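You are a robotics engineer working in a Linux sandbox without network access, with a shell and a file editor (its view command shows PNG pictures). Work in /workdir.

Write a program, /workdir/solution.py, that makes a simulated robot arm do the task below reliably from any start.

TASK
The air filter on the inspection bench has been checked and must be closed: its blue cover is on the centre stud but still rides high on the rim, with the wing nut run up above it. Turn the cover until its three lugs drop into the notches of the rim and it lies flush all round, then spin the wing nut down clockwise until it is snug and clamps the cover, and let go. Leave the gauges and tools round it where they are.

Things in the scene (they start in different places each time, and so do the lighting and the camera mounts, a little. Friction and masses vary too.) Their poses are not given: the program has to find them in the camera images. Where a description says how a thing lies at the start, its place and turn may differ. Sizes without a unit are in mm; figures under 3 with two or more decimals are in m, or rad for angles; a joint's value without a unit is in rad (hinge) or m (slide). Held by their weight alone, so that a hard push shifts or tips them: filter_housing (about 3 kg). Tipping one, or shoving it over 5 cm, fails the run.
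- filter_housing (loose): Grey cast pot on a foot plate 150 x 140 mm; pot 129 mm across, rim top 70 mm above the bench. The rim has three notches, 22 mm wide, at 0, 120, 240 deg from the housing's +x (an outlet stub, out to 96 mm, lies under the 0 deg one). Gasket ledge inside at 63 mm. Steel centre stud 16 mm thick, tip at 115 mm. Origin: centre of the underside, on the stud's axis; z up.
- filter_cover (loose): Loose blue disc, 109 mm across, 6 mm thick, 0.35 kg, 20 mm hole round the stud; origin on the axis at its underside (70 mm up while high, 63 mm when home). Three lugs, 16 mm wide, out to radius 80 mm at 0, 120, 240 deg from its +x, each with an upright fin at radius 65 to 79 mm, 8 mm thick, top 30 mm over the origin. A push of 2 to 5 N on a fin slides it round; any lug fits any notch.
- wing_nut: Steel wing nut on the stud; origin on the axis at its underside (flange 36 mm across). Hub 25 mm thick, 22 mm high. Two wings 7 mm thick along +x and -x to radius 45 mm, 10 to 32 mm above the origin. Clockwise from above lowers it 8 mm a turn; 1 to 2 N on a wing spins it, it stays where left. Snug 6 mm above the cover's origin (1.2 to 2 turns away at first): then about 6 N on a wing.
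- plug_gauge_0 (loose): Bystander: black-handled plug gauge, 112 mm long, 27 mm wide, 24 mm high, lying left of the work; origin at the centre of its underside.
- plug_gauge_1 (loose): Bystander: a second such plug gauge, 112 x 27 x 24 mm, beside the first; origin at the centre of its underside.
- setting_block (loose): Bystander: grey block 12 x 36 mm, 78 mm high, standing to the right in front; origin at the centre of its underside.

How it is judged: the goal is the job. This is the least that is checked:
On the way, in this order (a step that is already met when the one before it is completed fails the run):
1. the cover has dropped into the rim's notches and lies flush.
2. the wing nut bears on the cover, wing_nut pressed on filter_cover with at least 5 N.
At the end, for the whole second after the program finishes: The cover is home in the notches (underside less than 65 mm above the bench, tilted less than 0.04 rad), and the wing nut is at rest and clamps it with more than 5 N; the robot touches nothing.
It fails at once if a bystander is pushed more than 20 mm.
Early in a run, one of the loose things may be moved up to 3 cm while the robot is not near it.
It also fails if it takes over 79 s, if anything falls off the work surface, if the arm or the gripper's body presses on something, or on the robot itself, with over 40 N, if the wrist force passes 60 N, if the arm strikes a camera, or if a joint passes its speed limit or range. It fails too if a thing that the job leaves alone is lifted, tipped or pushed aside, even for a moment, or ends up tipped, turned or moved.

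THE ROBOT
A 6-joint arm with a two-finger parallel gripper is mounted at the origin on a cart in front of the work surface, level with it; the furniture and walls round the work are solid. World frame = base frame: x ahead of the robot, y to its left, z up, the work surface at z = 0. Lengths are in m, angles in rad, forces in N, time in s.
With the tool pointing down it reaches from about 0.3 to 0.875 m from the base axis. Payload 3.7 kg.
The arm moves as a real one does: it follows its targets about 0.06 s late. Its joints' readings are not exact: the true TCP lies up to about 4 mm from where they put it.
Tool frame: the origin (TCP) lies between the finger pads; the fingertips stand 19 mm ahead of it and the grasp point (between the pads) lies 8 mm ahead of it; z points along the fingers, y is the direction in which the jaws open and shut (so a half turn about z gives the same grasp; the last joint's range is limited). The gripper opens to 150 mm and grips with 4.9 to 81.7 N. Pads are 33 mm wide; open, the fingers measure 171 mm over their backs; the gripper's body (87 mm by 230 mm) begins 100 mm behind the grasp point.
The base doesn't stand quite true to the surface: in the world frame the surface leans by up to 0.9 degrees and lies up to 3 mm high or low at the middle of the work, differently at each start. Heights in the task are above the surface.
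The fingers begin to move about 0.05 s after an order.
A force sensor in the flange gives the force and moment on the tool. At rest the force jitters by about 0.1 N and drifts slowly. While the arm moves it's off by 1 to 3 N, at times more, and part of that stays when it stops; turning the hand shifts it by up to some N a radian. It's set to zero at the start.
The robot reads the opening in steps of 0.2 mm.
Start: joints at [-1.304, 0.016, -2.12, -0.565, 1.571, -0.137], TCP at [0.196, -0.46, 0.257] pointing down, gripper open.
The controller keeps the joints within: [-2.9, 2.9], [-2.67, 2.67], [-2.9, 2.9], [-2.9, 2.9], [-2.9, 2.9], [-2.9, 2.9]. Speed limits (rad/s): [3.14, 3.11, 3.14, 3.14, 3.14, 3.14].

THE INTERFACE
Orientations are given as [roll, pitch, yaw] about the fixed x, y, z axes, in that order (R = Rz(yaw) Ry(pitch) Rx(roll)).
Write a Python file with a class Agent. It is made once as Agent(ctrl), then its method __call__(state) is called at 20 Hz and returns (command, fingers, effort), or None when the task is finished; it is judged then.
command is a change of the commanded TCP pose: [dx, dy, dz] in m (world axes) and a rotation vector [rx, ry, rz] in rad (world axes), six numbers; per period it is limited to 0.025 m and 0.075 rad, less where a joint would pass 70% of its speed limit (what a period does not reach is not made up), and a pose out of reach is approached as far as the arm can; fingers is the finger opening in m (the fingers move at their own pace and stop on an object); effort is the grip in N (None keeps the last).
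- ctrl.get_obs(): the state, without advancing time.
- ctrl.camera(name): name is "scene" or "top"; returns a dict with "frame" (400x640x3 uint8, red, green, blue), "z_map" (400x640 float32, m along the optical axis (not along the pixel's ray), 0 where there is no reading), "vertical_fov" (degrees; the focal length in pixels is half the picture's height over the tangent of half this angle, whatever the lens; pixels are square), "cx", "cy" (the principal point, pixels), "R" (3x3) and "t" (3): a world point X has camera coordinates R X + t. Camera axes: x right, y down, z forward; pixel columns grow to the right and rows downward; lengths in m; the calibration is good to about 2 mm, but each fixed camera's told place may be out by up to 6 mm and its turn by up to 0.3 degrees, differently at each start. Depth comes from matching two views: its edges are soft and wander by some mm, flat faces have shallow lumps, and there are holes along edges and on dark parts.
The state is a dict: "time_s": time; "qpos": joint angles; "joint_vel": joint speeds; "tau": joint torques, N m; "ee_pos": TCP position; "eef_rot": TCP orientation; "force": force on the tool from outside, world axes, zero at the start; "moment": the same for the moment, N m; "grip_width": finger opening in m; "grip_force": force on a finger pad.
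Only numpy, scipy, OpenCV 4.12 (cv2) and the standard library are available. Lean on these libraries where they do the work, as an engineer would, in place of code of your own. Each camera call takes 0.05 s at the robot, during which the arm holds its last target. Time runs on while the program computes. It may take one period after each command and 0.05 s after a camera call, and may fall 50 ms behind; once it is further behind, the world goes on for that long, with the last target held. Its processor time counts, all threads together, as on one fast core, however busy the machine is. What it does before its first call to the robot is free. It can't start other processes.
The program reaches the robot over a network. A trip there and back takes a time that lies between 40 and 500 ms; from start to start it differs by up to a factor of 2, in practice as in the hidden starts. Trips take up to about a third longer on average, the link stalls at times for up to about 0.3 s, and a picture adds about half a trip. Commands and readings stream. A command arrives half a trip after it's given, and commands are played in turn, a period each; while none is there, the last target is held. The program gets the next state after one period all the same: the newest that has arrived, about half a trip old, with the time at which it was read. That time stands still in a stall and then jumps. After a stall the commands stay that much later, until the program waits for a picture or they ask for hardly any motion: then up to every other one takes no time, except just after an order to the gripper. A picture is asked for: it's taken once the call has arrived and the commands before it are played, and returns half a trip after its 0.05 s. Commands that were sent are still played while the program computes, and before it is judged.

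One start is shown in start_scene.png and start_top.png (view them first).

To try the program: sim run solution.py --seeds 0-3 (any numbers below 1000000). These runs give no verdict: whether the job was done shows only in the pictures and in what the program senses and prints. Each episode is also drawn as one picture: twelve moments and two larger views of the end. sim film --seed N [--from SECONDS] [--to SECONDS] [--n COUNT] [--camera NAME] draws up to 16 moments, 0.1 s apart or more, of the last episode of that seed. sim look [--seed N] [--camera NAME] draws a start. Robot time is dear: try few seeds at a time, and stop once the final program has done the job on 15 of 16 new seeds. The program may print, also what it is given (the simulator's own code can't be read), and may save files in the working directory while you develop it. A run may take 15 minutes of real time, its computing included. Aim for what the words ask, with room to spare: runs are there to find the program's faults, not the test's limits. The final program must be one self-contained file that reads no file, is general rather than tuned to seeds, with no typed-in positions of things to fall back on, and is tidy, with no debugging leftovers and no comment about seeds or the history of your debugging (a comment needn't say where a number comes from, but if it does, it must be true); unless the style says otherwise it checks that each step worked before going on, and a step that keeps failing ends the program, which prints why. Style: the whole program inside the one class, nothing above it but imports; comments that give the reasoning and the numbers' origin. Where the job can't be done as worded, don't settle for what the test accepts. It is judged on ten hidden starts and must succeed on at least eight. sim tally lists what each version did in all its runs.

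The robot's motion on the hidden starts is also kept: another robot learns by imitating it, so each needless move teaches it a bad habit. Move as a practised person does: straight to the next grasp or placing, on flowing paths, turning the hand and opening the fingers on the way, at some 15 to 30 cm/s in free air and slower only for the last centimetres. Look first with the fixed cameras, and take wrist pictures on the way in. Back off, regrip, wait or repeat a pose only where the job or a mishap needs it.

View /workdir/start_scene.png

View /workdir/start_top.png

```bash
cd /workdir; ls -la; sim --help; sim run --help; sim look --help; sim film --help; python -V; nproc
```

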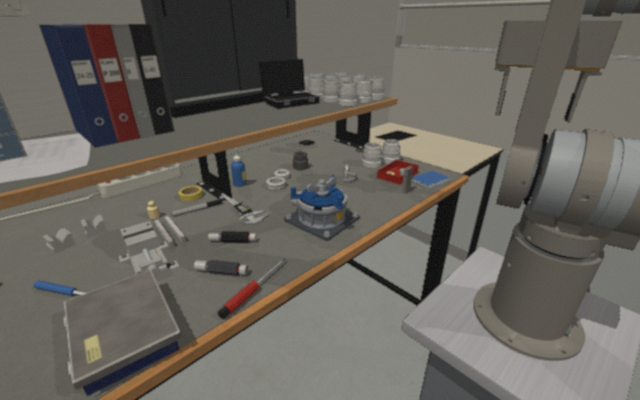

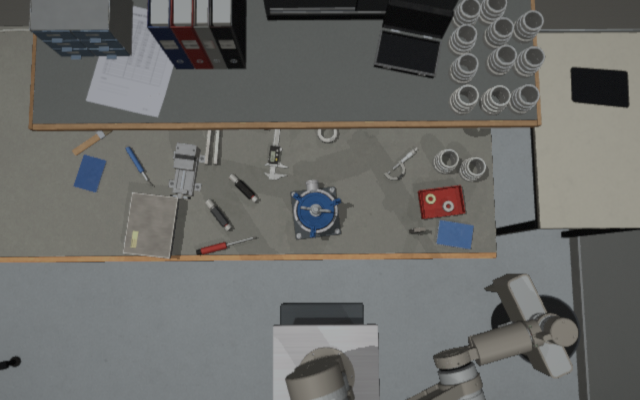

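```text
total 624
drwxr-xr-x  3 agent agent   4096 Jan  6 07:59 .
drwxr-xr-x 23 root  root    4096 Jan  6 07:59 ..
drwxr-xr-x  2 agent agent   4096 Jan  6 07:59 pics
-rw-r--r--  1 agent agent 359675 Jan  1  1970 start_scene.png
-rw-r--r--  1 agent agent 263816 Jan  1  1970 start_top.png
usage: sim [-h] {run,look,film,tally} ...

positional arguments:
  {run,look,film,tally}

options:
  -h, --help            show this help message and exit
usage: sim run [-h] [--seeds SEEDS] [--film] program

positional arguments:
  program

options:
  -h, --help     show this help message and exit
  --seeds SEEDS
  --film
usage: sim look [-h] [--seed SEED] [--camera CAMERA]

options:
  -h, --help       show this help message and exit
  --seed SEED
  --camera CAMERA
usage: sim film [-h] [--seed SEED] [--from START] [--to STOP] [--n N]
                [--camera CAMERA]

options:
  -h, --help       show this help message and exit
  --seed SEED
  --from START
  --to STOP
  --n N
  --camera CAMERA
Python 3.13.15
4
```

```bash
cd /workdir; mkdir -p data; cat > cap.py <<'E'
import numpy as np, pickle, time, os
class Agent:
    def __init__(s, ctrl):
        s.c=ctrl
    def __call__(s, st):
        d={'st':st,'top':[], 'scene':[]}
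        for i in range(3):
            for n in ('top','scene'):
                d[n].append(s.c.camera(n)); print(n, s.c.get_obs()['time_s'])
        k=len(os.listdir('data'))
        pickle.dump(d,open(f'data/cap{k}.pkl','wb'))
        print(st); print({k:v for k,v in d['top'][0].items() if k not in('frame','z_map')});print({k:v for k,v in d['scene'][0].items() if k not in('frame','z_map')})
        return None
E
sim run cap.py --seeds 0-3; ls data pics; python -c "import matplotlib"
```

```text
seed 0: ran (2.22 s)
  peaks (forces smoothed over 0.04 s; joint_speed as a share of its limit): {'wrist_N': 0.03, 'joint_speed': 0.0}
  printed:
    top 0.1167
    scene 0.2583
    top 0.4417
    scene 0.5833
    top 0.7167
    scene 0.8833
    {'time_s': 0.0, 'qpos': array([-1.30381097,  0.01618759, -2.12044561, -0.56427183,  1.57080246,
           -0.13683183]), 'joint_vel': array([ 1.71380049e-03, -3.46891106e-03, -3.52067084e-03, -9.27182588e-04,
           -2.61310069e-03, -7.57729152e-05]), 'tau': array([-6.09282669e-02, -2.09476802e+01,  1.68078729e+01, -4.77791135e+00,
           -9.24433290e-03,  4.43446326e-03]), 'ee_pos': array([ 0.1963369 , -0.45927911,  0.2568776 ]), 'eef_rot': array([-3.14137310e+00,  1.54957488e-03, -1.16697897e+00]), 'force': array([0., 0., 0.]), 'moment': array([-7.20445265e-05, -1.01368950e-03,  6.13191323e-04]), 'grip_force': 0.0, 'grip_width': 0.149947}
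    {'vertical_fov': 41.101257118097024, 'cx': 315.4101403645782, 'cy': 206.99042864601154, 'R': array([[ 0.00266516, -0.99997351, -0.00677385],
           [-0.99510638, -0.00198299, -0.09878947],
           [ 0.09877342,  0.00700399, -0.9950853 ]]), 't': array([0.05565526, 0.50549361, 1.59928757])}
    {'vertical_fov': 61.332089229269705, 'cx': 319.906352607555, 'cy': 198.16431765907967, 'R': array([[-0.71705279, -0.69637578, -0.02993426],
           [-0.29407803,  0.34118801, -0.89280953],
           [ 0.63194414, -0.63138856, -0.44943864]]), 't': array([0.3544952 , 0.19891445, 0.60373536])}
seed 1: ran (2.21 s)
  peaks (forces smoothed over 0.04 s; joint_speed as a share of its limit): {'wrist_N': 0.04, 'joint_speed': 0.0}
  printed:
    top 0.1167
    scene 0.2583
    top 0.4167
    scene 0.5583
    top 0.7167
    scene 0.875
    {'time_s': 0.0, 'qpos': array([-1.30380204,  0.01618837, -2.12046479, -0.56428831,  1.57079993,
           -0.13679221]), 'joint_vel': array([-0.00043735, -0.00157759, -0.00369355,  0.00029235,  0.00389829,
            0.00297475]), 'tau': array([ 2.18387890e-01, -2.10706104e+01,  1.67628927e+01, -4.76825091e+00,
            2.31226892e-02,  1.06575513e-02]), 'ee_pos': array([ 0.19633929, -0.4592736 ,  0.25687135]), 'eef_rot': array([-3.14137520e+00,  1.55338007e-03, -1.16700966e+00]), 'force': array([0., 0., 0.]), 'moment': array([0.01174924, 0.00783237, 0.00442724]), 'grip_force': 0.0, 'grip_width': 0.149947}
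    {'vertical_fov': 41.101257118097024, 'cx': 315.4101403645782, 'cy': 206.99042864601154, 'R': array([[-0.01921421, -0.99980515,  0.0045243 ],
           [-0.99763304,  0.01887325, -0.06612201],
           [ 0.06602373, -0.00578408, -0.99780129]]), 't': array([0.04940726, 0.47093678, 1.60861458])}
    {'vertical_fov': 61.332089229269705, 'cx': 319.906352607555, 'cy': 198.16431765907967, 'R': array([[-0.68457749, -0.72892778,  0.00423849],
           [-0.33423048,  0.30871686, -0.89049643],
           [ 0.64779908, -0.61103044, -0.45497049]]), 't': array([0.39059709, 0.21501527, 0.59641317])}
seed 2: ran (2.31 s)
  peaks (forces smoothed over 0.04 s; joint_speed as a share of its limit): {'wrist_N': 0.02, 'joint_speed': 0.0}
  printed:
    top 0.2167
    scene 0.375
    top 0.5167
    scene 0.675
    top 0.825
    scene 0.975
    {'time_s': 0.0, 'qpos': array([-1.30377454,  0.01640926, -2.11961358, -0.56426887,  1.57079204,
           -0.13678029]), 'joint_vel': array([-0.00102244, -0.00140874,  0.00205568,  0.00116187,  0.00222333,
           -0.00275772]), 'tau': array([-1.25617479e-01, -1.71863796e+01,  1.82701618e+01, -4.78318214e+00,
           -1.27853476e-02, -8.37318042e-03]), 'ee_pos': array([ 0.1964449 , -0.45961579,  0.25717345]), 'eef_rot': array([-3.14146632e+00,  9.49290390e-04, -1.16699419e+00]), 'force': array([0., 0., 0.]), 'moment': array([-0.00018036,  0.00170691,  0.00128717]), 'grip_force': 0.0, 'grip_width': 0.149947}
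    {'vertical_fov': 41.101257118097024, 'cx': 315.4101403645782, 'cy': 206.99042864601154, 'R': array([[-0.02931054, -0.9994422 , -0.01600576],
           [-0.99461167,  0.03075439, -0.09900398],
           [ 0.099441  ,  0.01301766, -0.9949583 ]]), 't': array([0.05979113, 0.48821742, 1.62109059])}
    {'vertical_fov': 61.332089229269705, 'cx': 319.906352607555, 'cy': 198.16431765907967, 'R': array([[-0.69530208, -0.71867609, -0.0077254 ],
           [-0.32413983,  0.323155  , -0.88910304],
           [ 0.6414736 , -0.61569109, -0.4576419 ]]), 't': array([0.35321011, 0.20793899, 0.60459618])}
seed 3: ran (2.02 s)
  peaks (forces smoothed over 0.04 s; joint_speed as a share of its limit): {'wrist_N': 0.02, 'joint_speed': 0.0}
  printed:
    top 0.0917
    scene 0.2167
    top 0.3333
    scene 0.45
    top 0.575
    scene 0.7
    {'time_s': 0.0, 'qpos': array([-1.30378614,  0.016178  , -2.11964459, -0.56427116,  1.57083343,
           -0.13679996]), 'joint_vel': array([-0.00163427, -0.00067123,  0.00052622,  0.0018019 , -0.00066451,
           -0.00196322]), 'tau': array([-2.64421583e-01, -2.11506031e+01,  1.82299323e+01, -4.75799761e+00,
           -2.17374458e-02, -1.88478289e-03]), 'ee_pos': array([ 0.19644753, -0.45960676,  0.2572733 ]), 'eef_rot': array([-3.14145292e+00,  7.42996604e-04, -1.16698614e+00]), 'force': array([0., 0., 0.]), 'moment': array([-0.00924952,  0.00144873,  0.00705114]), 'grip_force': 0.0, 'grip_width': 0.149947}
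    {'vertical_fov': 41.101257118097024, 'cx': 315.4101403645782, 'cy': 206.99042864601154, 'R': array([[-0.01240837, -0.99989775, -0.00710797],
           [-0.99495415,  0.01305418, -0.09947782],
           [ 0.09956044,  0.00583775, -0.99501439]]), 't': array([0.04910202, 0.48354867, 1.61312166])}
    {'vertical_fov': 61.332089229269705, 'cx': 319.906352607555, 'cy': 198.16431765907967, 'R': array([[-0.68079897, -0.73242393,  0.008243  ],
           [-0.326524  ,  0.29339686, -0.89849895],
           [ 0.65566366, -0.6143887 , -0.43889827]]), 't': array([0.36791613, 0.21910707, 0.59930642])}
4 run
data:
cap0.pkl
cap1.pkl
cap2.pkl
cap3.pkl

pics:
Traceback (most recent call last):
  File "<string>", line 1, in <module>
    import matplotlib
ModuleNotFoundError: No module named 'matplotlib'
```

```bash
cd /workdir; cat > v.py <<'E'
import numpy as np, pickle, cv2
def cloud(c):
    z=c['z_map']; f=200/np.tan(np.radians(c['vertical_fov'])/2)
    v,u=np.mgrid[:400,:640]
    P=np.stack([(u-c['cx'])/f*z,(v-c['cy'])/f*z,z],-1)
    return (P-c['t'])@c['R']
rows=[]
for k in range(4):
    d=pickle.load(open(f'data/cap{k}.pkl','rb')); row=[]
    for n in('top','scene'):
        c=d[n][0]; W=cloud(c); im=c['frame'].astype(int)
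        m=(im[...,2]>im[...,0]+40)&(W[...,2]>.06)&(W[...,2]<.11)&(abs(W[...,1])<.2)&(W[...,0]<.7)&(W[...,0]>.3)&(c['z_map']>0)
        v,u=np.nonzero(m); v0,u0=int(np.median(v)),int(np.median(u)); print(k,n,np.median(W[m],0),m.sum(), -c['R'].T@c['t'])
        r=40
        row.append(cv2.resize(c['frame'][v0-r:v0+r,u0-r:u0+r,::-1],None,fx=6,fy=6,interpolation=cv2.INTER_CUBIC))
        h=cv2.applyColorMap(np.clip((W[...,2]+.01)/.14*255,0,255).astype('u1'),cv2.COLORMAP_TURBO); h[c['z_map']==0]=0
        row.append(cv2.resize(h[v0-r:v0+r,u0-r:u0+r],None,fx=6,fy=6,interpolation=cv2.INTER_NEAREST))
    rows.append(np.hstack(row))
cv2.imwrite('o.png',np.vstack(rows))
E
python v.py
```

View /workdir/o.png

```text
0 top [0.49917504 0.00851517 0.073599  ] 986 [0.32111494 0.03336767 1.65353065]
0 scene [0.492237   0.03402624 0.07225527] 585 [-0.0709228   0.57339234  0.45686929]
1 top [0.5318609  0.0945911  0.06972226] 957 [0.36456467 0.04981387 1.63599346]
1 scene [0.52473174 0.1062329  0.07008263] 624 [-0.04709727  0.58276483  0.46116518]
2 top [0.51212929 0.00780473 0.07395029] 893 [0.32613638 0.02364015 1.66221002]
2 scene [0.4856076  0.02428876 0.06812325] 539 [-0.07484346  0.55889161  0.46429642]
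3 top [ 0.59322985 -0.00458666  0.07300274] 965 [0.34490447 0.04545477 1.641742  ]
3 scene [ 5.73527325e-01 -3.08991722e-04  7.42451909e-02] 423 [-0.06883888  0.56018625  0.45954627]
```

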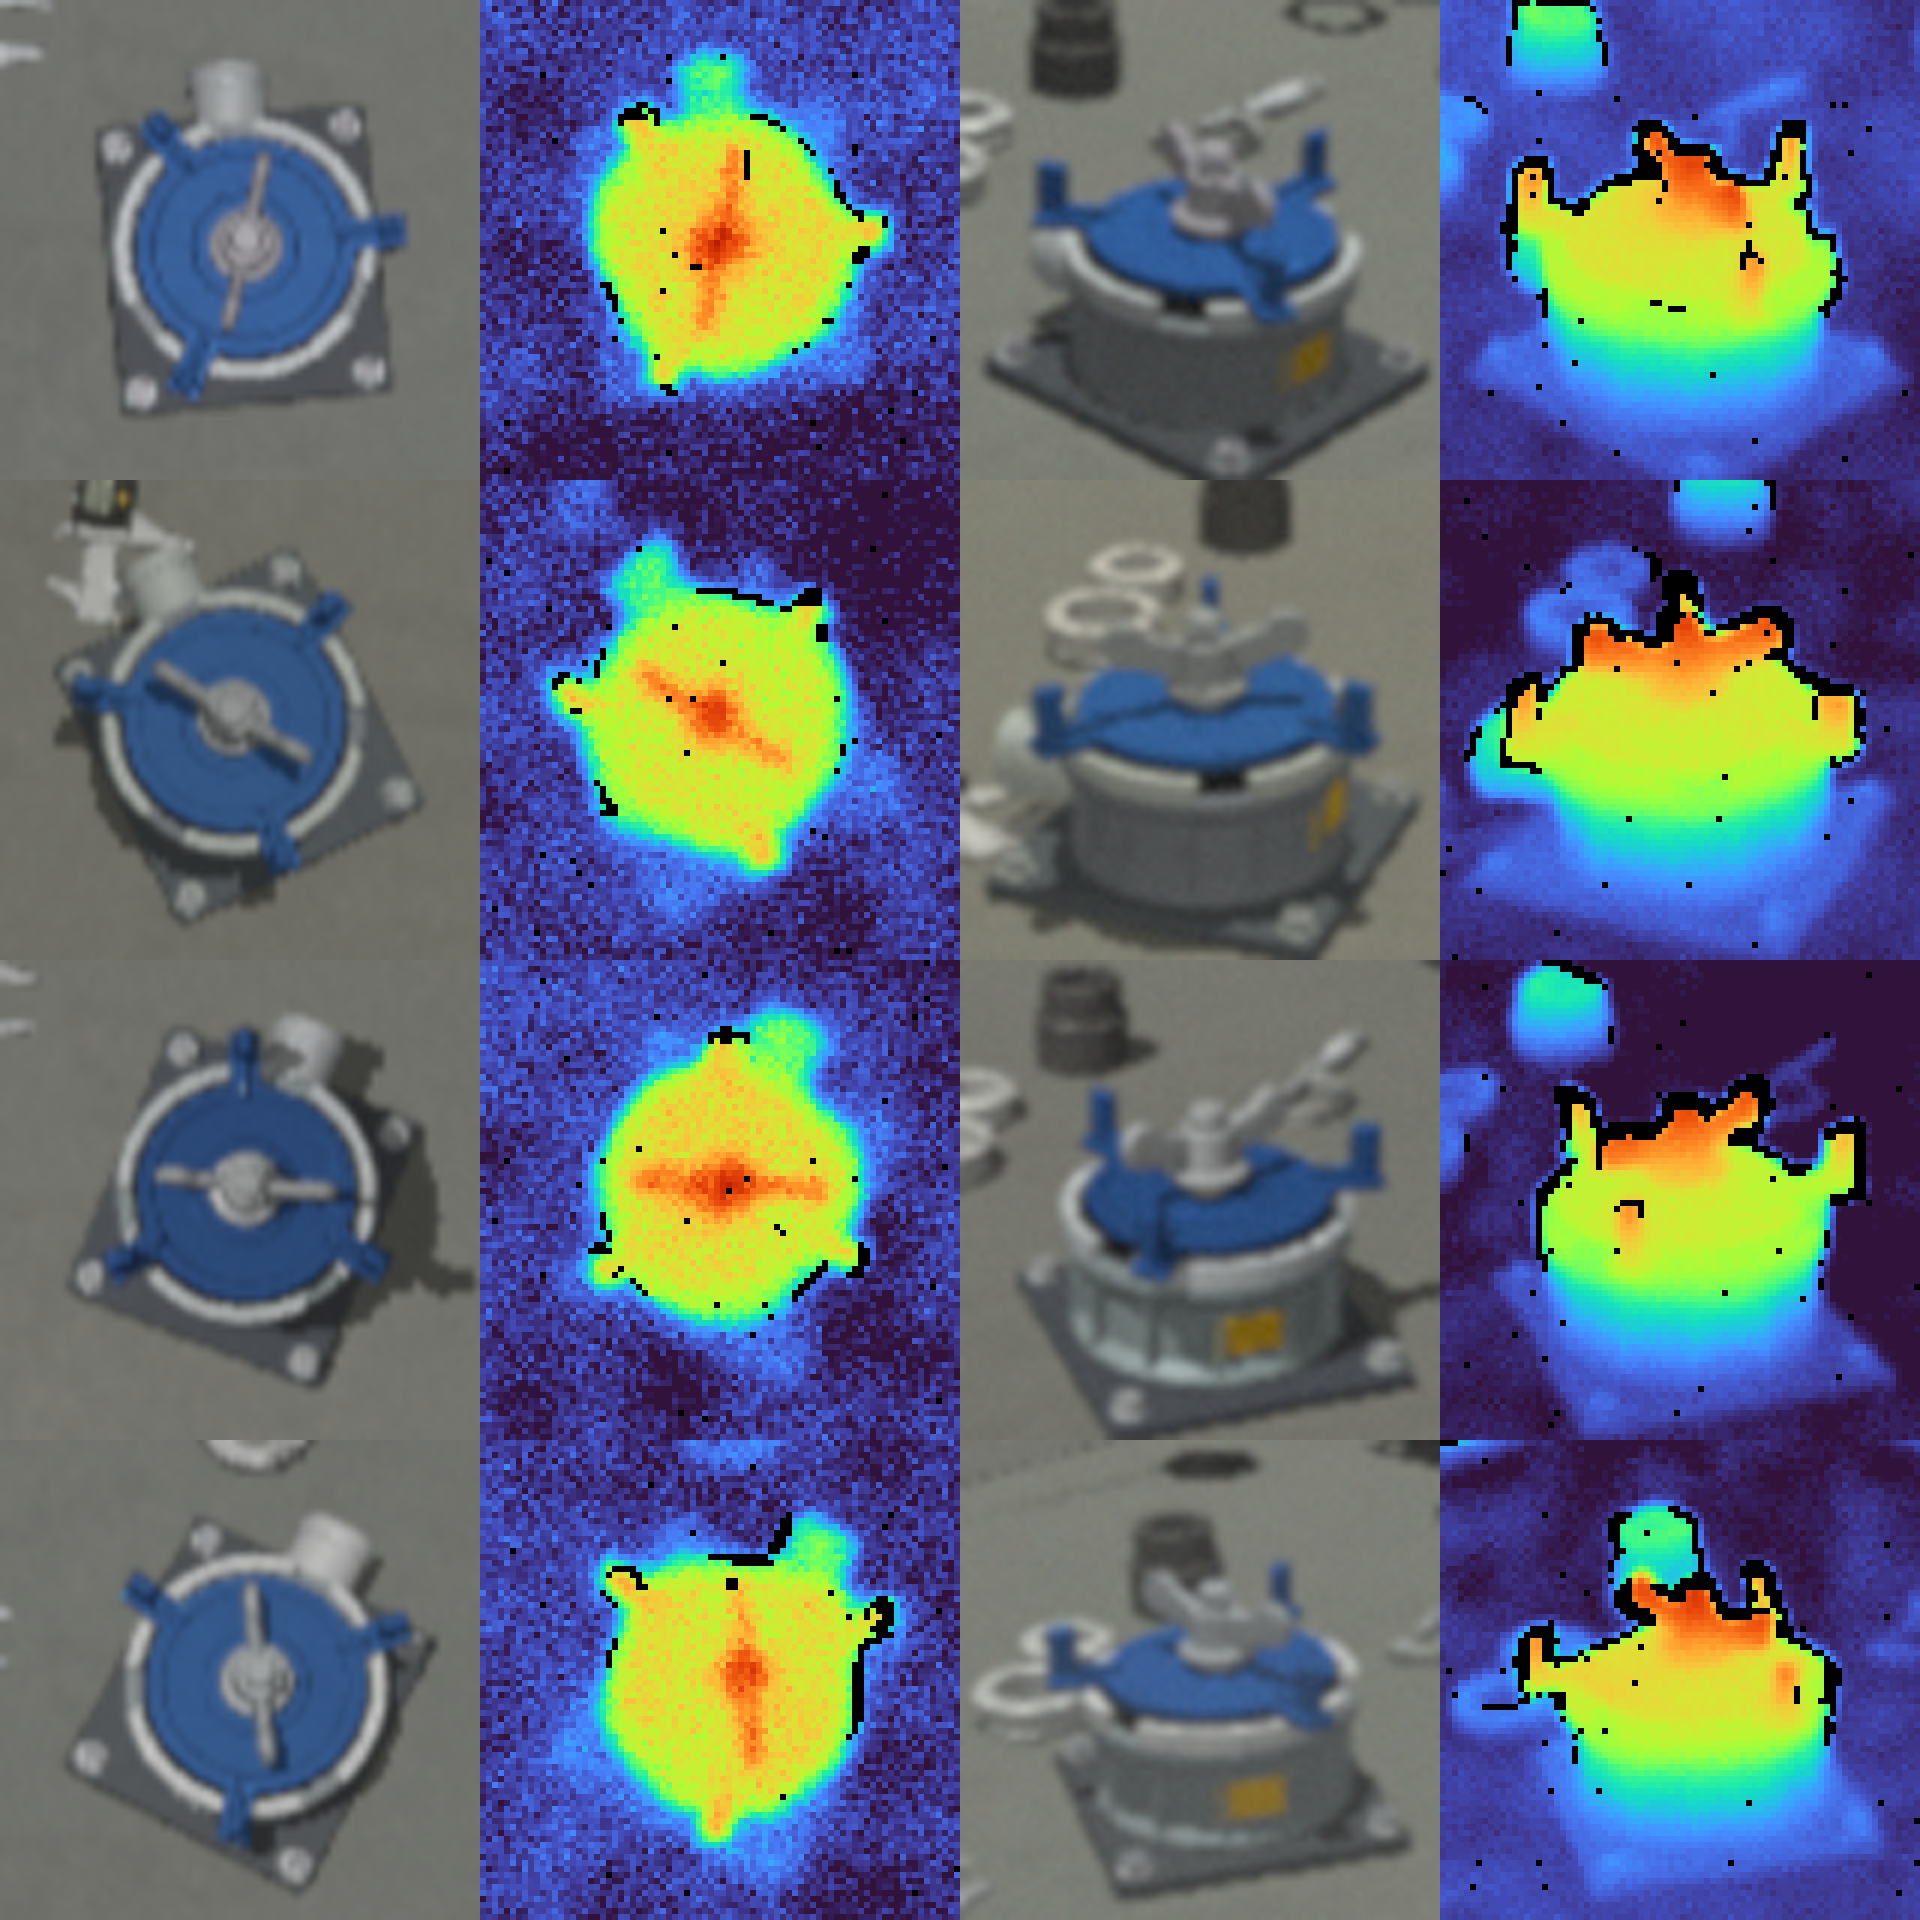

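```bash
cd /workdir; cat > cap2.py <<'E'
import numpy as np, pickle, os
from scipy.spatial.transform import Rotation as Ro
class Agent:
    def __init__(s, ctrl):
        s.c=ctrl; s.g=s.run(); s.log=[]; s.pics=[]
    def __call__(s, st):
        s.st=st; s.log.append(st)
        return next(s.g,None)
    def mv(s,p,yaw,T):
        p=np.array(p); p0=s.p.copy(); y0=s.y; n=int(T*20)
        for i in range(1,n+1):
            u=i/n; u=u*u*(3-2*u); q=p0+(p-p0)*u; y=y0+(yaw-y0)*u
            c=np.r_[q-s.p,0,0,y-s.y]; s.p=q; s.y=y
            yield c,0.,20
        for i in range(5): yield np.zeros(6),0.,20
        s.pics.append((s.c.camera('scene'),s.c.camera('top'),s.c.get_obs())); print(s.p,s.y,s.c.get_obs())
    def run(s):
        s.p=s.st['ee_pos'].copy(); s.y=s.st['eef_rot'][2]
        yield from s.mv([.45,-.05,.2],-.785,2.2)
        yield from s.mv([.24,.28,.24],-.785,2)
        yield from s.mv([.24,.28,.24],.785,1.7)
        pickle.dump((s.pics,s.log),open('data/fing.pkl','wb'))
E
sim run cap2.py --seeds 0; cat > v2.py <<'E'
import numpy as np, pickle, cv2
def cloud(c):
    z=c['z_map']; f=200/np.tan(np.radians(c['vertical_fov'])/2)
    v,u=np.mgrid[:400,:640]
    P=np.stack([(u-c['cx'])/f*z,(v-c['cy'])/f*z,z],-1)
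    return (P-c['t'])@c['R']
pics,log=pickle.load(open('data/fing.pkl','rb'))
cv2.imwrite('o.png',cv2.resize(np.vstack([np.hstack([a['frame'],b['frame']]) for a,b,_ in pics])[...,::-1],None,fx=1.5,fy=1.5,interpolation=cv2.INTER_CUBIC))
W=cloud(pics[2][1]); 
for v in range(110,140,2): print(v,W[v,330].round(3))
for s in log[::3]: print(s['time_s'],s['ee_pos'].round(4),s['force'].round(2),s['moment'].round(3),s['grip_width'])
E
python v2.py
```

View /workdir/o.png

```text
seed 0: ran (8.88 s)
  peaks (forces smoothed over 0.04 s; joint_speed as a share of its limit): {'wrist_N': 1.22, 'joint_speed': 0.44}
  printed:
    [ 0.45 -0.05  0.2 ] -0.785 {'time_s': 2.75, 'qpos': array([-0.26291119,  0.01096206, -2.34790966, -0.78852965,  1.57081272,
            0.52217374]), 'joint_vel': array([-5.40068147e-04,  6.42617029e-04,  2.32111538e-03, -5.96127357e-04,
            5.41323194e-05,  5.04729238e-04]), 'tau': array([-2.32184691e+00, -1.07600397e+01,  1.61648170e+01, -5.72859637e+00,
           -1.31096907e-02,  1.84845789e-01]), 'ee_pos': array([ 0.45009259, -0.0504968 ,  0.20083712]), 'eef_rot': array([-3.14135187e+00, -3.85543074e-04, -7.85084977e-01]), 'force': array([-4.14166532, -0.04196054, -0.36865599]), 'moment': array([0.00627982, 0.14118145, 0.0266895 ]), 'grip_force': 0.0, 'grip_width': 0.000434}
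    [0.24 0.28 0.24] -0.785 {'time_s': 5.3, 'qpos': array([ 0.67467705, -0.3151578 , -2.43805747, -0.55218455,  1.57079872,
            1.45992861]), 'joint_vel': array([-0.00060134,  0.00449487,  0.00083969,  0.00252723,  0.00072248,
            0.00029537]), 'tau': array([-2.20273985e+00, -3.36148860e+00,  1.82373330e+01, -3.66864016e+00,
           -6.18655559e-03,  1.63308668e-01]), 'ee_pos': array([0.24012674, 0.27942398, 0.24061712]), 'eef_rot': array([-3.14151169e+00, -6.60782360e-06, -7.85251552e-01]), 'force': array([-3.64985833, -0.18936492, -0.45358159]), 'moment': array([-0.00216053,  0.13408808,  0.01736477]), 'grip_force': 0.0, 'grip_width': 0.000434}
    [0.24 0.28 0.24] 0.785 {'time_s': 7.55, 'qpos': array([ 0.67469505, -0.31491701, -2.43790026, -0.55220318,  1.57079708,
           -0.11007189]), 'joint_vel': array([-0.00049611, -0.0008629 , -0.00107245,  0.00058401, -0.00309645,
            0.00025279]), 'tau': array([-1.12752282, -3.05227704, 18.44532062, -3.62414579, -0.02910071,
           -0.18613633]), 'ee_pos': array([0.24017202, 0.279468  , 0.24061107]), 'eef_rot': array([ 3.14159162e+00, -1.62410666e-05,  7.84766939e-01]), 'force': array([-10.97851901, -10.75252402,   0.08937038]), 'moment': array([-0.32559566,  0.36138742,  0.14433624]), 'grip_force': 0.0, 'grip_width': 0.000434}
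seed 0 drawn, picture: /workdir/pics/film_5_0.png
1 run
110 [0.759 0.016 0.196]
112 [0.754 0.016 0.192]
114 [0.746 0.016 0.2  ]
116 [0.741 0.016 0.197]
118 [0.736 0.016 0.196]
120 [0.73  0.016 0.198]
122 [0.725 0.016 0.194]
124 [0.722 0.016 0.187]
126 [0.729 0.015 0.135]
128 [0.742 0.013 0.059]
130 [0.747 0.012 0.014]
132 [0.743 0.012 0.006]
134 [0.737 0.012 0.003]
136 [0.731 0.012 0.003]
138 [ 0.725  0.012 -0.001]
0.0 [ 0.1963 -0.4593  0.2569] [0. 0. 0.] [-0.    -0.001  0.001] 0.149947
0.1167 [ 0.1964 -0.4592  0.2571] [-0.2  -0.64  0.11] [-0.063  0.019 -0.001] 0.147994
0.2667 [ 0.2009 -0.4521  0.2562] [-0.64 -1.41 -0.22] [-0.074  0.035  0.004] 0.12499199999999999
0.4167 [ 0.2101 -0.4368  0.254 ] [-1.88 -0.87 -0.34] [-0.055  0.081 -0.009] 0.09873499999999999
0.5667 [ 0.2239 -0.4155  0.2514] [-0.83  0.34 -1.81] [-0.032  0.052  0.   ] 0.072044
0.7167 [ 0.2427 -0.3847  0.2471] [-2.03 -1.04 -0.34] [-0.016  0.053  0.018] 0.04557
0.8667 [ 0.2647 -0.3491  0.2422] [-1.85 -1.09 -0.88] [-0.027  0.057 -0.004] 0.019096
1.0167 [ 0.2889 -0.3099  0.2369] [-0.58 -0.1  -0.34] [-0.025  0.061  0.009] 0.001302
1.1667 [ 0.3144 -0.2686  0.2312] [-1.56 -0.23 -0.92] [0.008 0.089 0.019] 0.000434
1.3167 [ 0.3403 -0.2268  0.2259] [-3.88  0.07 -1.01] [0.032 0.082 0.009] 0.000434
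1.475 [ 0.367  -0.1838  0.2205] [-2.72  0.27  0.09] [ 0.006  0.104 -0.011] 0.000434
1.625 [ 0.3898 -0.1454  0.2145] [-2.77  1.14  0.99] [0.023 0.105 0.01 ] 0.000434
1.775 [ 0.4105 -0.1115  0.2096] [-3.58  1.24 -0.52] [0.018 0.094 0.017] 0.000434
1.9167 [ 0.427  -0.0849  0.2058] [-2.35  0.08  0.22] [0.037 0.092 0.013] 0.000434
2.075 [ 0.4406 -0.0629  0.2027] [-3.67  0.04 -0.51] [0.047 0.107 0.008] 0.000434
2.2167 [ 0.448  -0.0521  0.2011] [-4.52  0.01 -0.18] [0.048 0.123 0.012] 0.000434
2.3667 [ 0.4499 -0.0499  0.2006] [-4.51 -0.01 -0.34] [0.002 0.151 0.017] 0.000434
2.8583 [ 0.4501 -0.0505  0.2008] [-4.05 -0.02 -0.31] [0.006 0.143 0.016] 0.000434
3.0083 [ 0.4485 -0.0474  0.2012] [-3.63 -1.69 -0.05] [-0.073  0.058  0.014] 0.000434
3.15 [ 0.4397 -0.0341  0.2024] [-2.82 -0.74 -0.92] [-0.055  0.084  0.022] 0.000434
3.3083 [ 0.4248 -0.0107  0.2055] [-2.32 -1.66 -0.76] [-0.035  0.105  0.009] 0.000434
3.45 [0.4079 0.0158 0.2088] [-3.71 -0.53  0.88] [-0.01   0.107  0.014] 0.000434
3.6083 [0.386  0.0502 0.213 ] [-3.53 -0.06 -2.36] [-0.023  0.121  0.012] 0.000434
3.75 [0.3645 0.0838 0.2172] [-3.33 -0.36 -0.87] [-0.023  0.121  0.021] 0.000434
3.9083 [0.3397 0.1228 0.2221] [-2.48 -0.04 -1.03] [0.002 0.118 0.015] 0.000434
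4.05 [0.3174 0.1574 0.2262] [-3.17 -0.25 -0.01] [0.011 0.115 0.018] 0.000434
4.2 [0.2946 0.192  0.2298] [-2.71 -0.99  0.8 ] [0.031 0.15  0.01 ] 0.000434
4.35 [0.2748 0.2232 0.234 ] [-3.46 -1.01 -1.24] [0.03  0.144 0.001] 0.000434
4.5 [0.2584 0.2491 0.2375] [-3.53  0.01 -0.7 ] [0.02  0.141 0.004] 0.000434
4.6583 [0.2457 0.2688 0.2398] [-3.43 -0.35 -0.4 ] [0.048 0.157 0.002] 0.000434
4.8 [0.24   0.2783 0.2408] [-4.1   0.2  -0.68] [0.066 0.161 0.017] 0.000434
4.95 [0.2395 0.2796 0.2407] [-3.43 -0.08 -0.56] [0.008 0.132 0.018] 0.000434
5.4083 [0.2402 0.2795 0.2406] [-3.82 -0.15 -0.26] [0.021 0.112 0.016] 0.000434
5.5583 [0.2402 0.2795 0.2406] [-3.71 -0.2   0.23] [-0.002  0.137  0.016] 0.000434
5.7 [0.2402 0.2795 0.2406] [-4.64 -0.73 -0.08] [-0.01   0.168  0.03 ] 0.000434
5.85 [0.2402 0.2795 0.2406] [-5.43 -1.06 -0.48] [0.002 0.18  0.018] 0.000434
6.0 [0.2402 0.2795 0.2406] [-6.05 -0.91  0.34] [-0.037  0.245  0.045] 0.000434
6.1417 [0.2402 0.2795 0.2406] [-8.84 -2.58  0.24] [-0.066  0.262  0.056] 0.000434
6.3 [0.2402 0.2795 0.2406] [-10.59  -5.12  -0.02] [-0.134  0.32   0.083] 0.000434
6.45 [0.2402 0.2795 0.2406] [-10.6   -5.62  -0.4 ] [-0.19   0.354  0.093] 0.000434
6.6 [0.2402 0.2795 0.2406] [-11.19  -8.37  -0.27] [-0.251  0.36   0.11 ] 0.000434
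6.7583 [0.2402 0.2795 0.2406] [-11.46  -9.45   0.14] [-0.283  0.382  0.135] 0.000434
6.9083 [0.2402 0.2795 0.2406] [-11.54  -9.88   0.53] [-0.31   0.363  0.143] 0.000434
7.0583 [0.2402 0.2795 0.2406] [-11.03 -11.    -0.14] [-0.339  0.371  0.142] 0.000434
7.2 [0.2402 0.2795 0.2406] [-10.94 -10.59  -0.23] [-0.333  0.376  0.148] 0.000434
```

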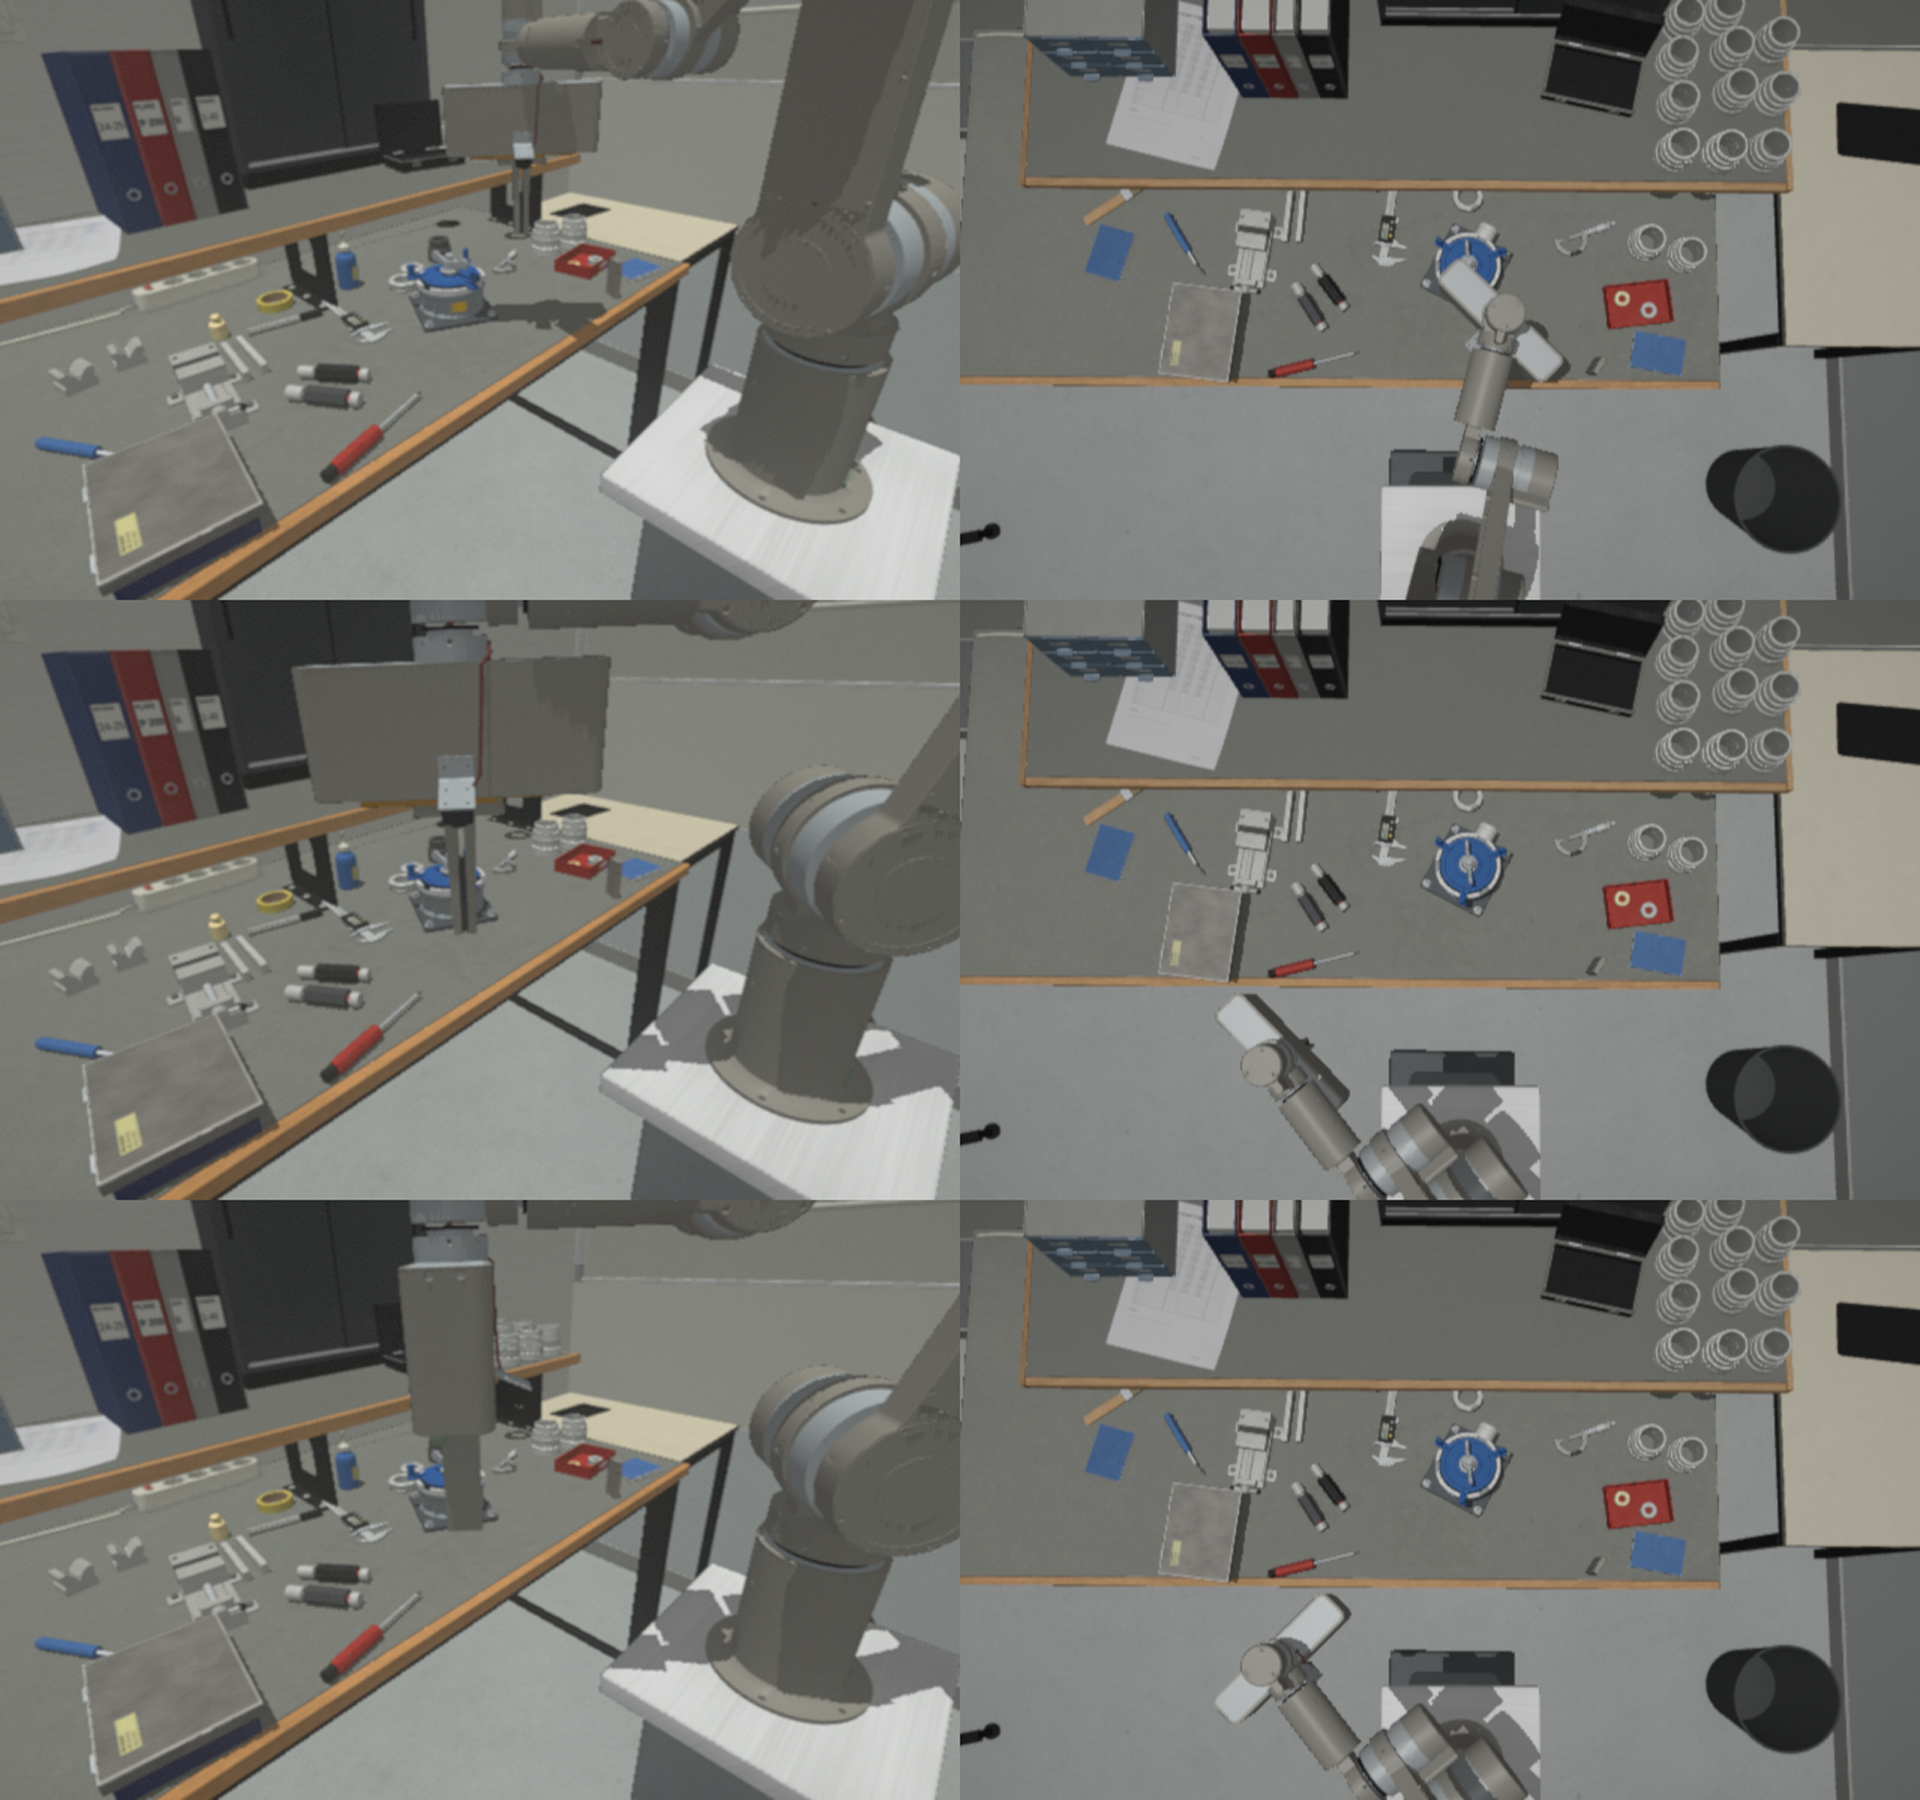

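```bash
cd /workdir; cat > v3.py <<'E'
import numpy as np, pickle, cv2
from scipy.spatial.transform import Rotation as Ro
def cloud(c):
    z=c['z_map']; f=200/np.tan(np.radians(c['vertical_fov'])/2)
    v,u=np.mgrid[:400,:640]
    P=np.stack([(u-c['cx'])/f*z,(v-c['cy'])/f*z,z],-1)
    return (P-c['t'])@c['R']
def proj(c,X):
    f=200/np.tan(np.radians(c['vertical_fov'])/2); P=X@c['R'].T+c['t']
    return P[...,:2]/P[...,2:]*f+[c['cx'],c['cy']]
pics,log=pickle.load(open('data/fing.pkl','rb'))
rows=[]
for (c,_,s),ax in zip(pics,(1,1,0)):
    R=Ro.from_euler('xyz',s['eef_rot']).as_matrix(); p=s['ee_pos']
    T=(cloud(c)-p)@R
    # rectified on near face
    a,b=np.meshgrid(np.arange(-50,50,.2)/1e3,np.arange(-130,40,.2)/1e3)
    cam=(-c['R'].T@c['t']-p)@R; print('cam',cam)
    X=np.zeros(a.shape+(3,)); X[...,ax]=a; X[...,2]=b; X[...,1-ax]=np.sign(cam[1-ax])*(.0165 if ax==1 else .0105)
    uv=proj(c,X@R.T+p).astype('f4')
    im=cv2.remap(c['frame'][...,::-1],uv[...,0],uv[...,1],cv2.INTER_CUBIC)
    d=cv2.remap(T[...,1-ax].astype('f4')*np.sign(cam[1-ax]).astype('f4'),uv[...,0],uv[...,1],cv2.INTER_NEAREST)
    h=cv2.applyColorMap(np.clip((d+.03)/.07*255,0,255).astype('u1'),cv2.COLORMAP_TURBO)
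    for I in(im,h):
        for k in range(0,850,50): I[k,::4]=(0,0,255) if k==650 else 255
        for k in range(0,500,50): I[::4,k]=(0,0,255) if k==250 else 255
    rows.append(np.vstack([im,h]))
    m=(abs(T[...,:2]).max(-1)<.04)&(c['z_map']>0)
    for z in np.arange(-.09,.03,.01):
        k=m&(abs(T[...,2]-z)<.005)
        if k.sum(): print(round(z,3),k.sum(),np.percentile(T[k][:,ax],[2,98]).round(4),np.median(T[k][:,1-ax]).round(4))
cv2.imwrite('o.png',np.hstack(rows))
E
python v3.py
```

View /workdir/o.png

```text
cam [-0.79863792 -0.06519068 -0.25900138]
-0.09 32 [-0.0307  0.0355] -0.0113
-0.08 19 [-0.0053  0.0214] -0.0088
-0.07 27 [-0.0074  0.0121] -0.0035
-0.06 23 [-0.008   0.0121] -0.0054
-0.05 26 [-0.0051  0.0168] -0.0029
-0.04 36 [-0.0028  0.0151] -0.0108
-0.03 34 [-0.0007  0.0173] -0.0133
-0.02 27 [-0.0019  0.014 ] -0.0134
-0.01 28 [-0.0025  0.0174] -0.014
-0.0 37 [-0.0047  0.0128] -0.014
0.01 31 [-0.006   0.0132] -0.0134
0.02 13 [-0.0064  0.0094] -0.0056
cam [-0.41700206  0.01986392 -0.21893351]
-0.09 57 [-0.0335  0.0381] -0.0116
-0.08 75 [-0.0069  0.0253] -0.0151
-0.07 83 [-0.0065  0.0151] -0.0146
-0.06 85 [-0.006  0.014] -0.0142
-0.05 122 [-0.0066  0.0145] -0.014
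-0.04 127 [-0.0058  0.0142] -0.0153
-0.03 101 [-0.0064  0.0137] -0.0151
-0.02 93 [-0.0042  0.0133] -0.0153
-0.01 95 [-0.0051  0.013 ] -0.0153
-0.0 95 [-0.0076  0.0127] -0.0158
0.01 75 [-0.0054  0.0121] -0.0156
0.02 26 [-0.0071  0.012 ] -0.0121
cam [-0.02026558 -0.41698854 -0.21893596]
-0.09 2 [-0.0385 -0.0373] 0.0189
-0.08 8 [-0.0178  0.0053] -0.0266
-0.07 100 [-0.0177  0.0067] -0.0125
-0.06 164 [-0.0176  0.0099] -0.0116
-0.05 157 [-0.0171  0.0126] -0.0115
-0.04 151 [-0.0168  0.0114] -0.0114
-0.03 146 [-0.0177  0.0118] -0.0109
-0.02 154 [-0.0187  0.0107] -0.0108
-0.01 142 [-0.0172  0.0105] -0.0109
-0.0 140 [-0.0183  0.0107] -0.0105
0.01 127 [-0.0166  0.0141] -0.0106
0.02 51 [-0.0176  0.0147] -0.0069
```

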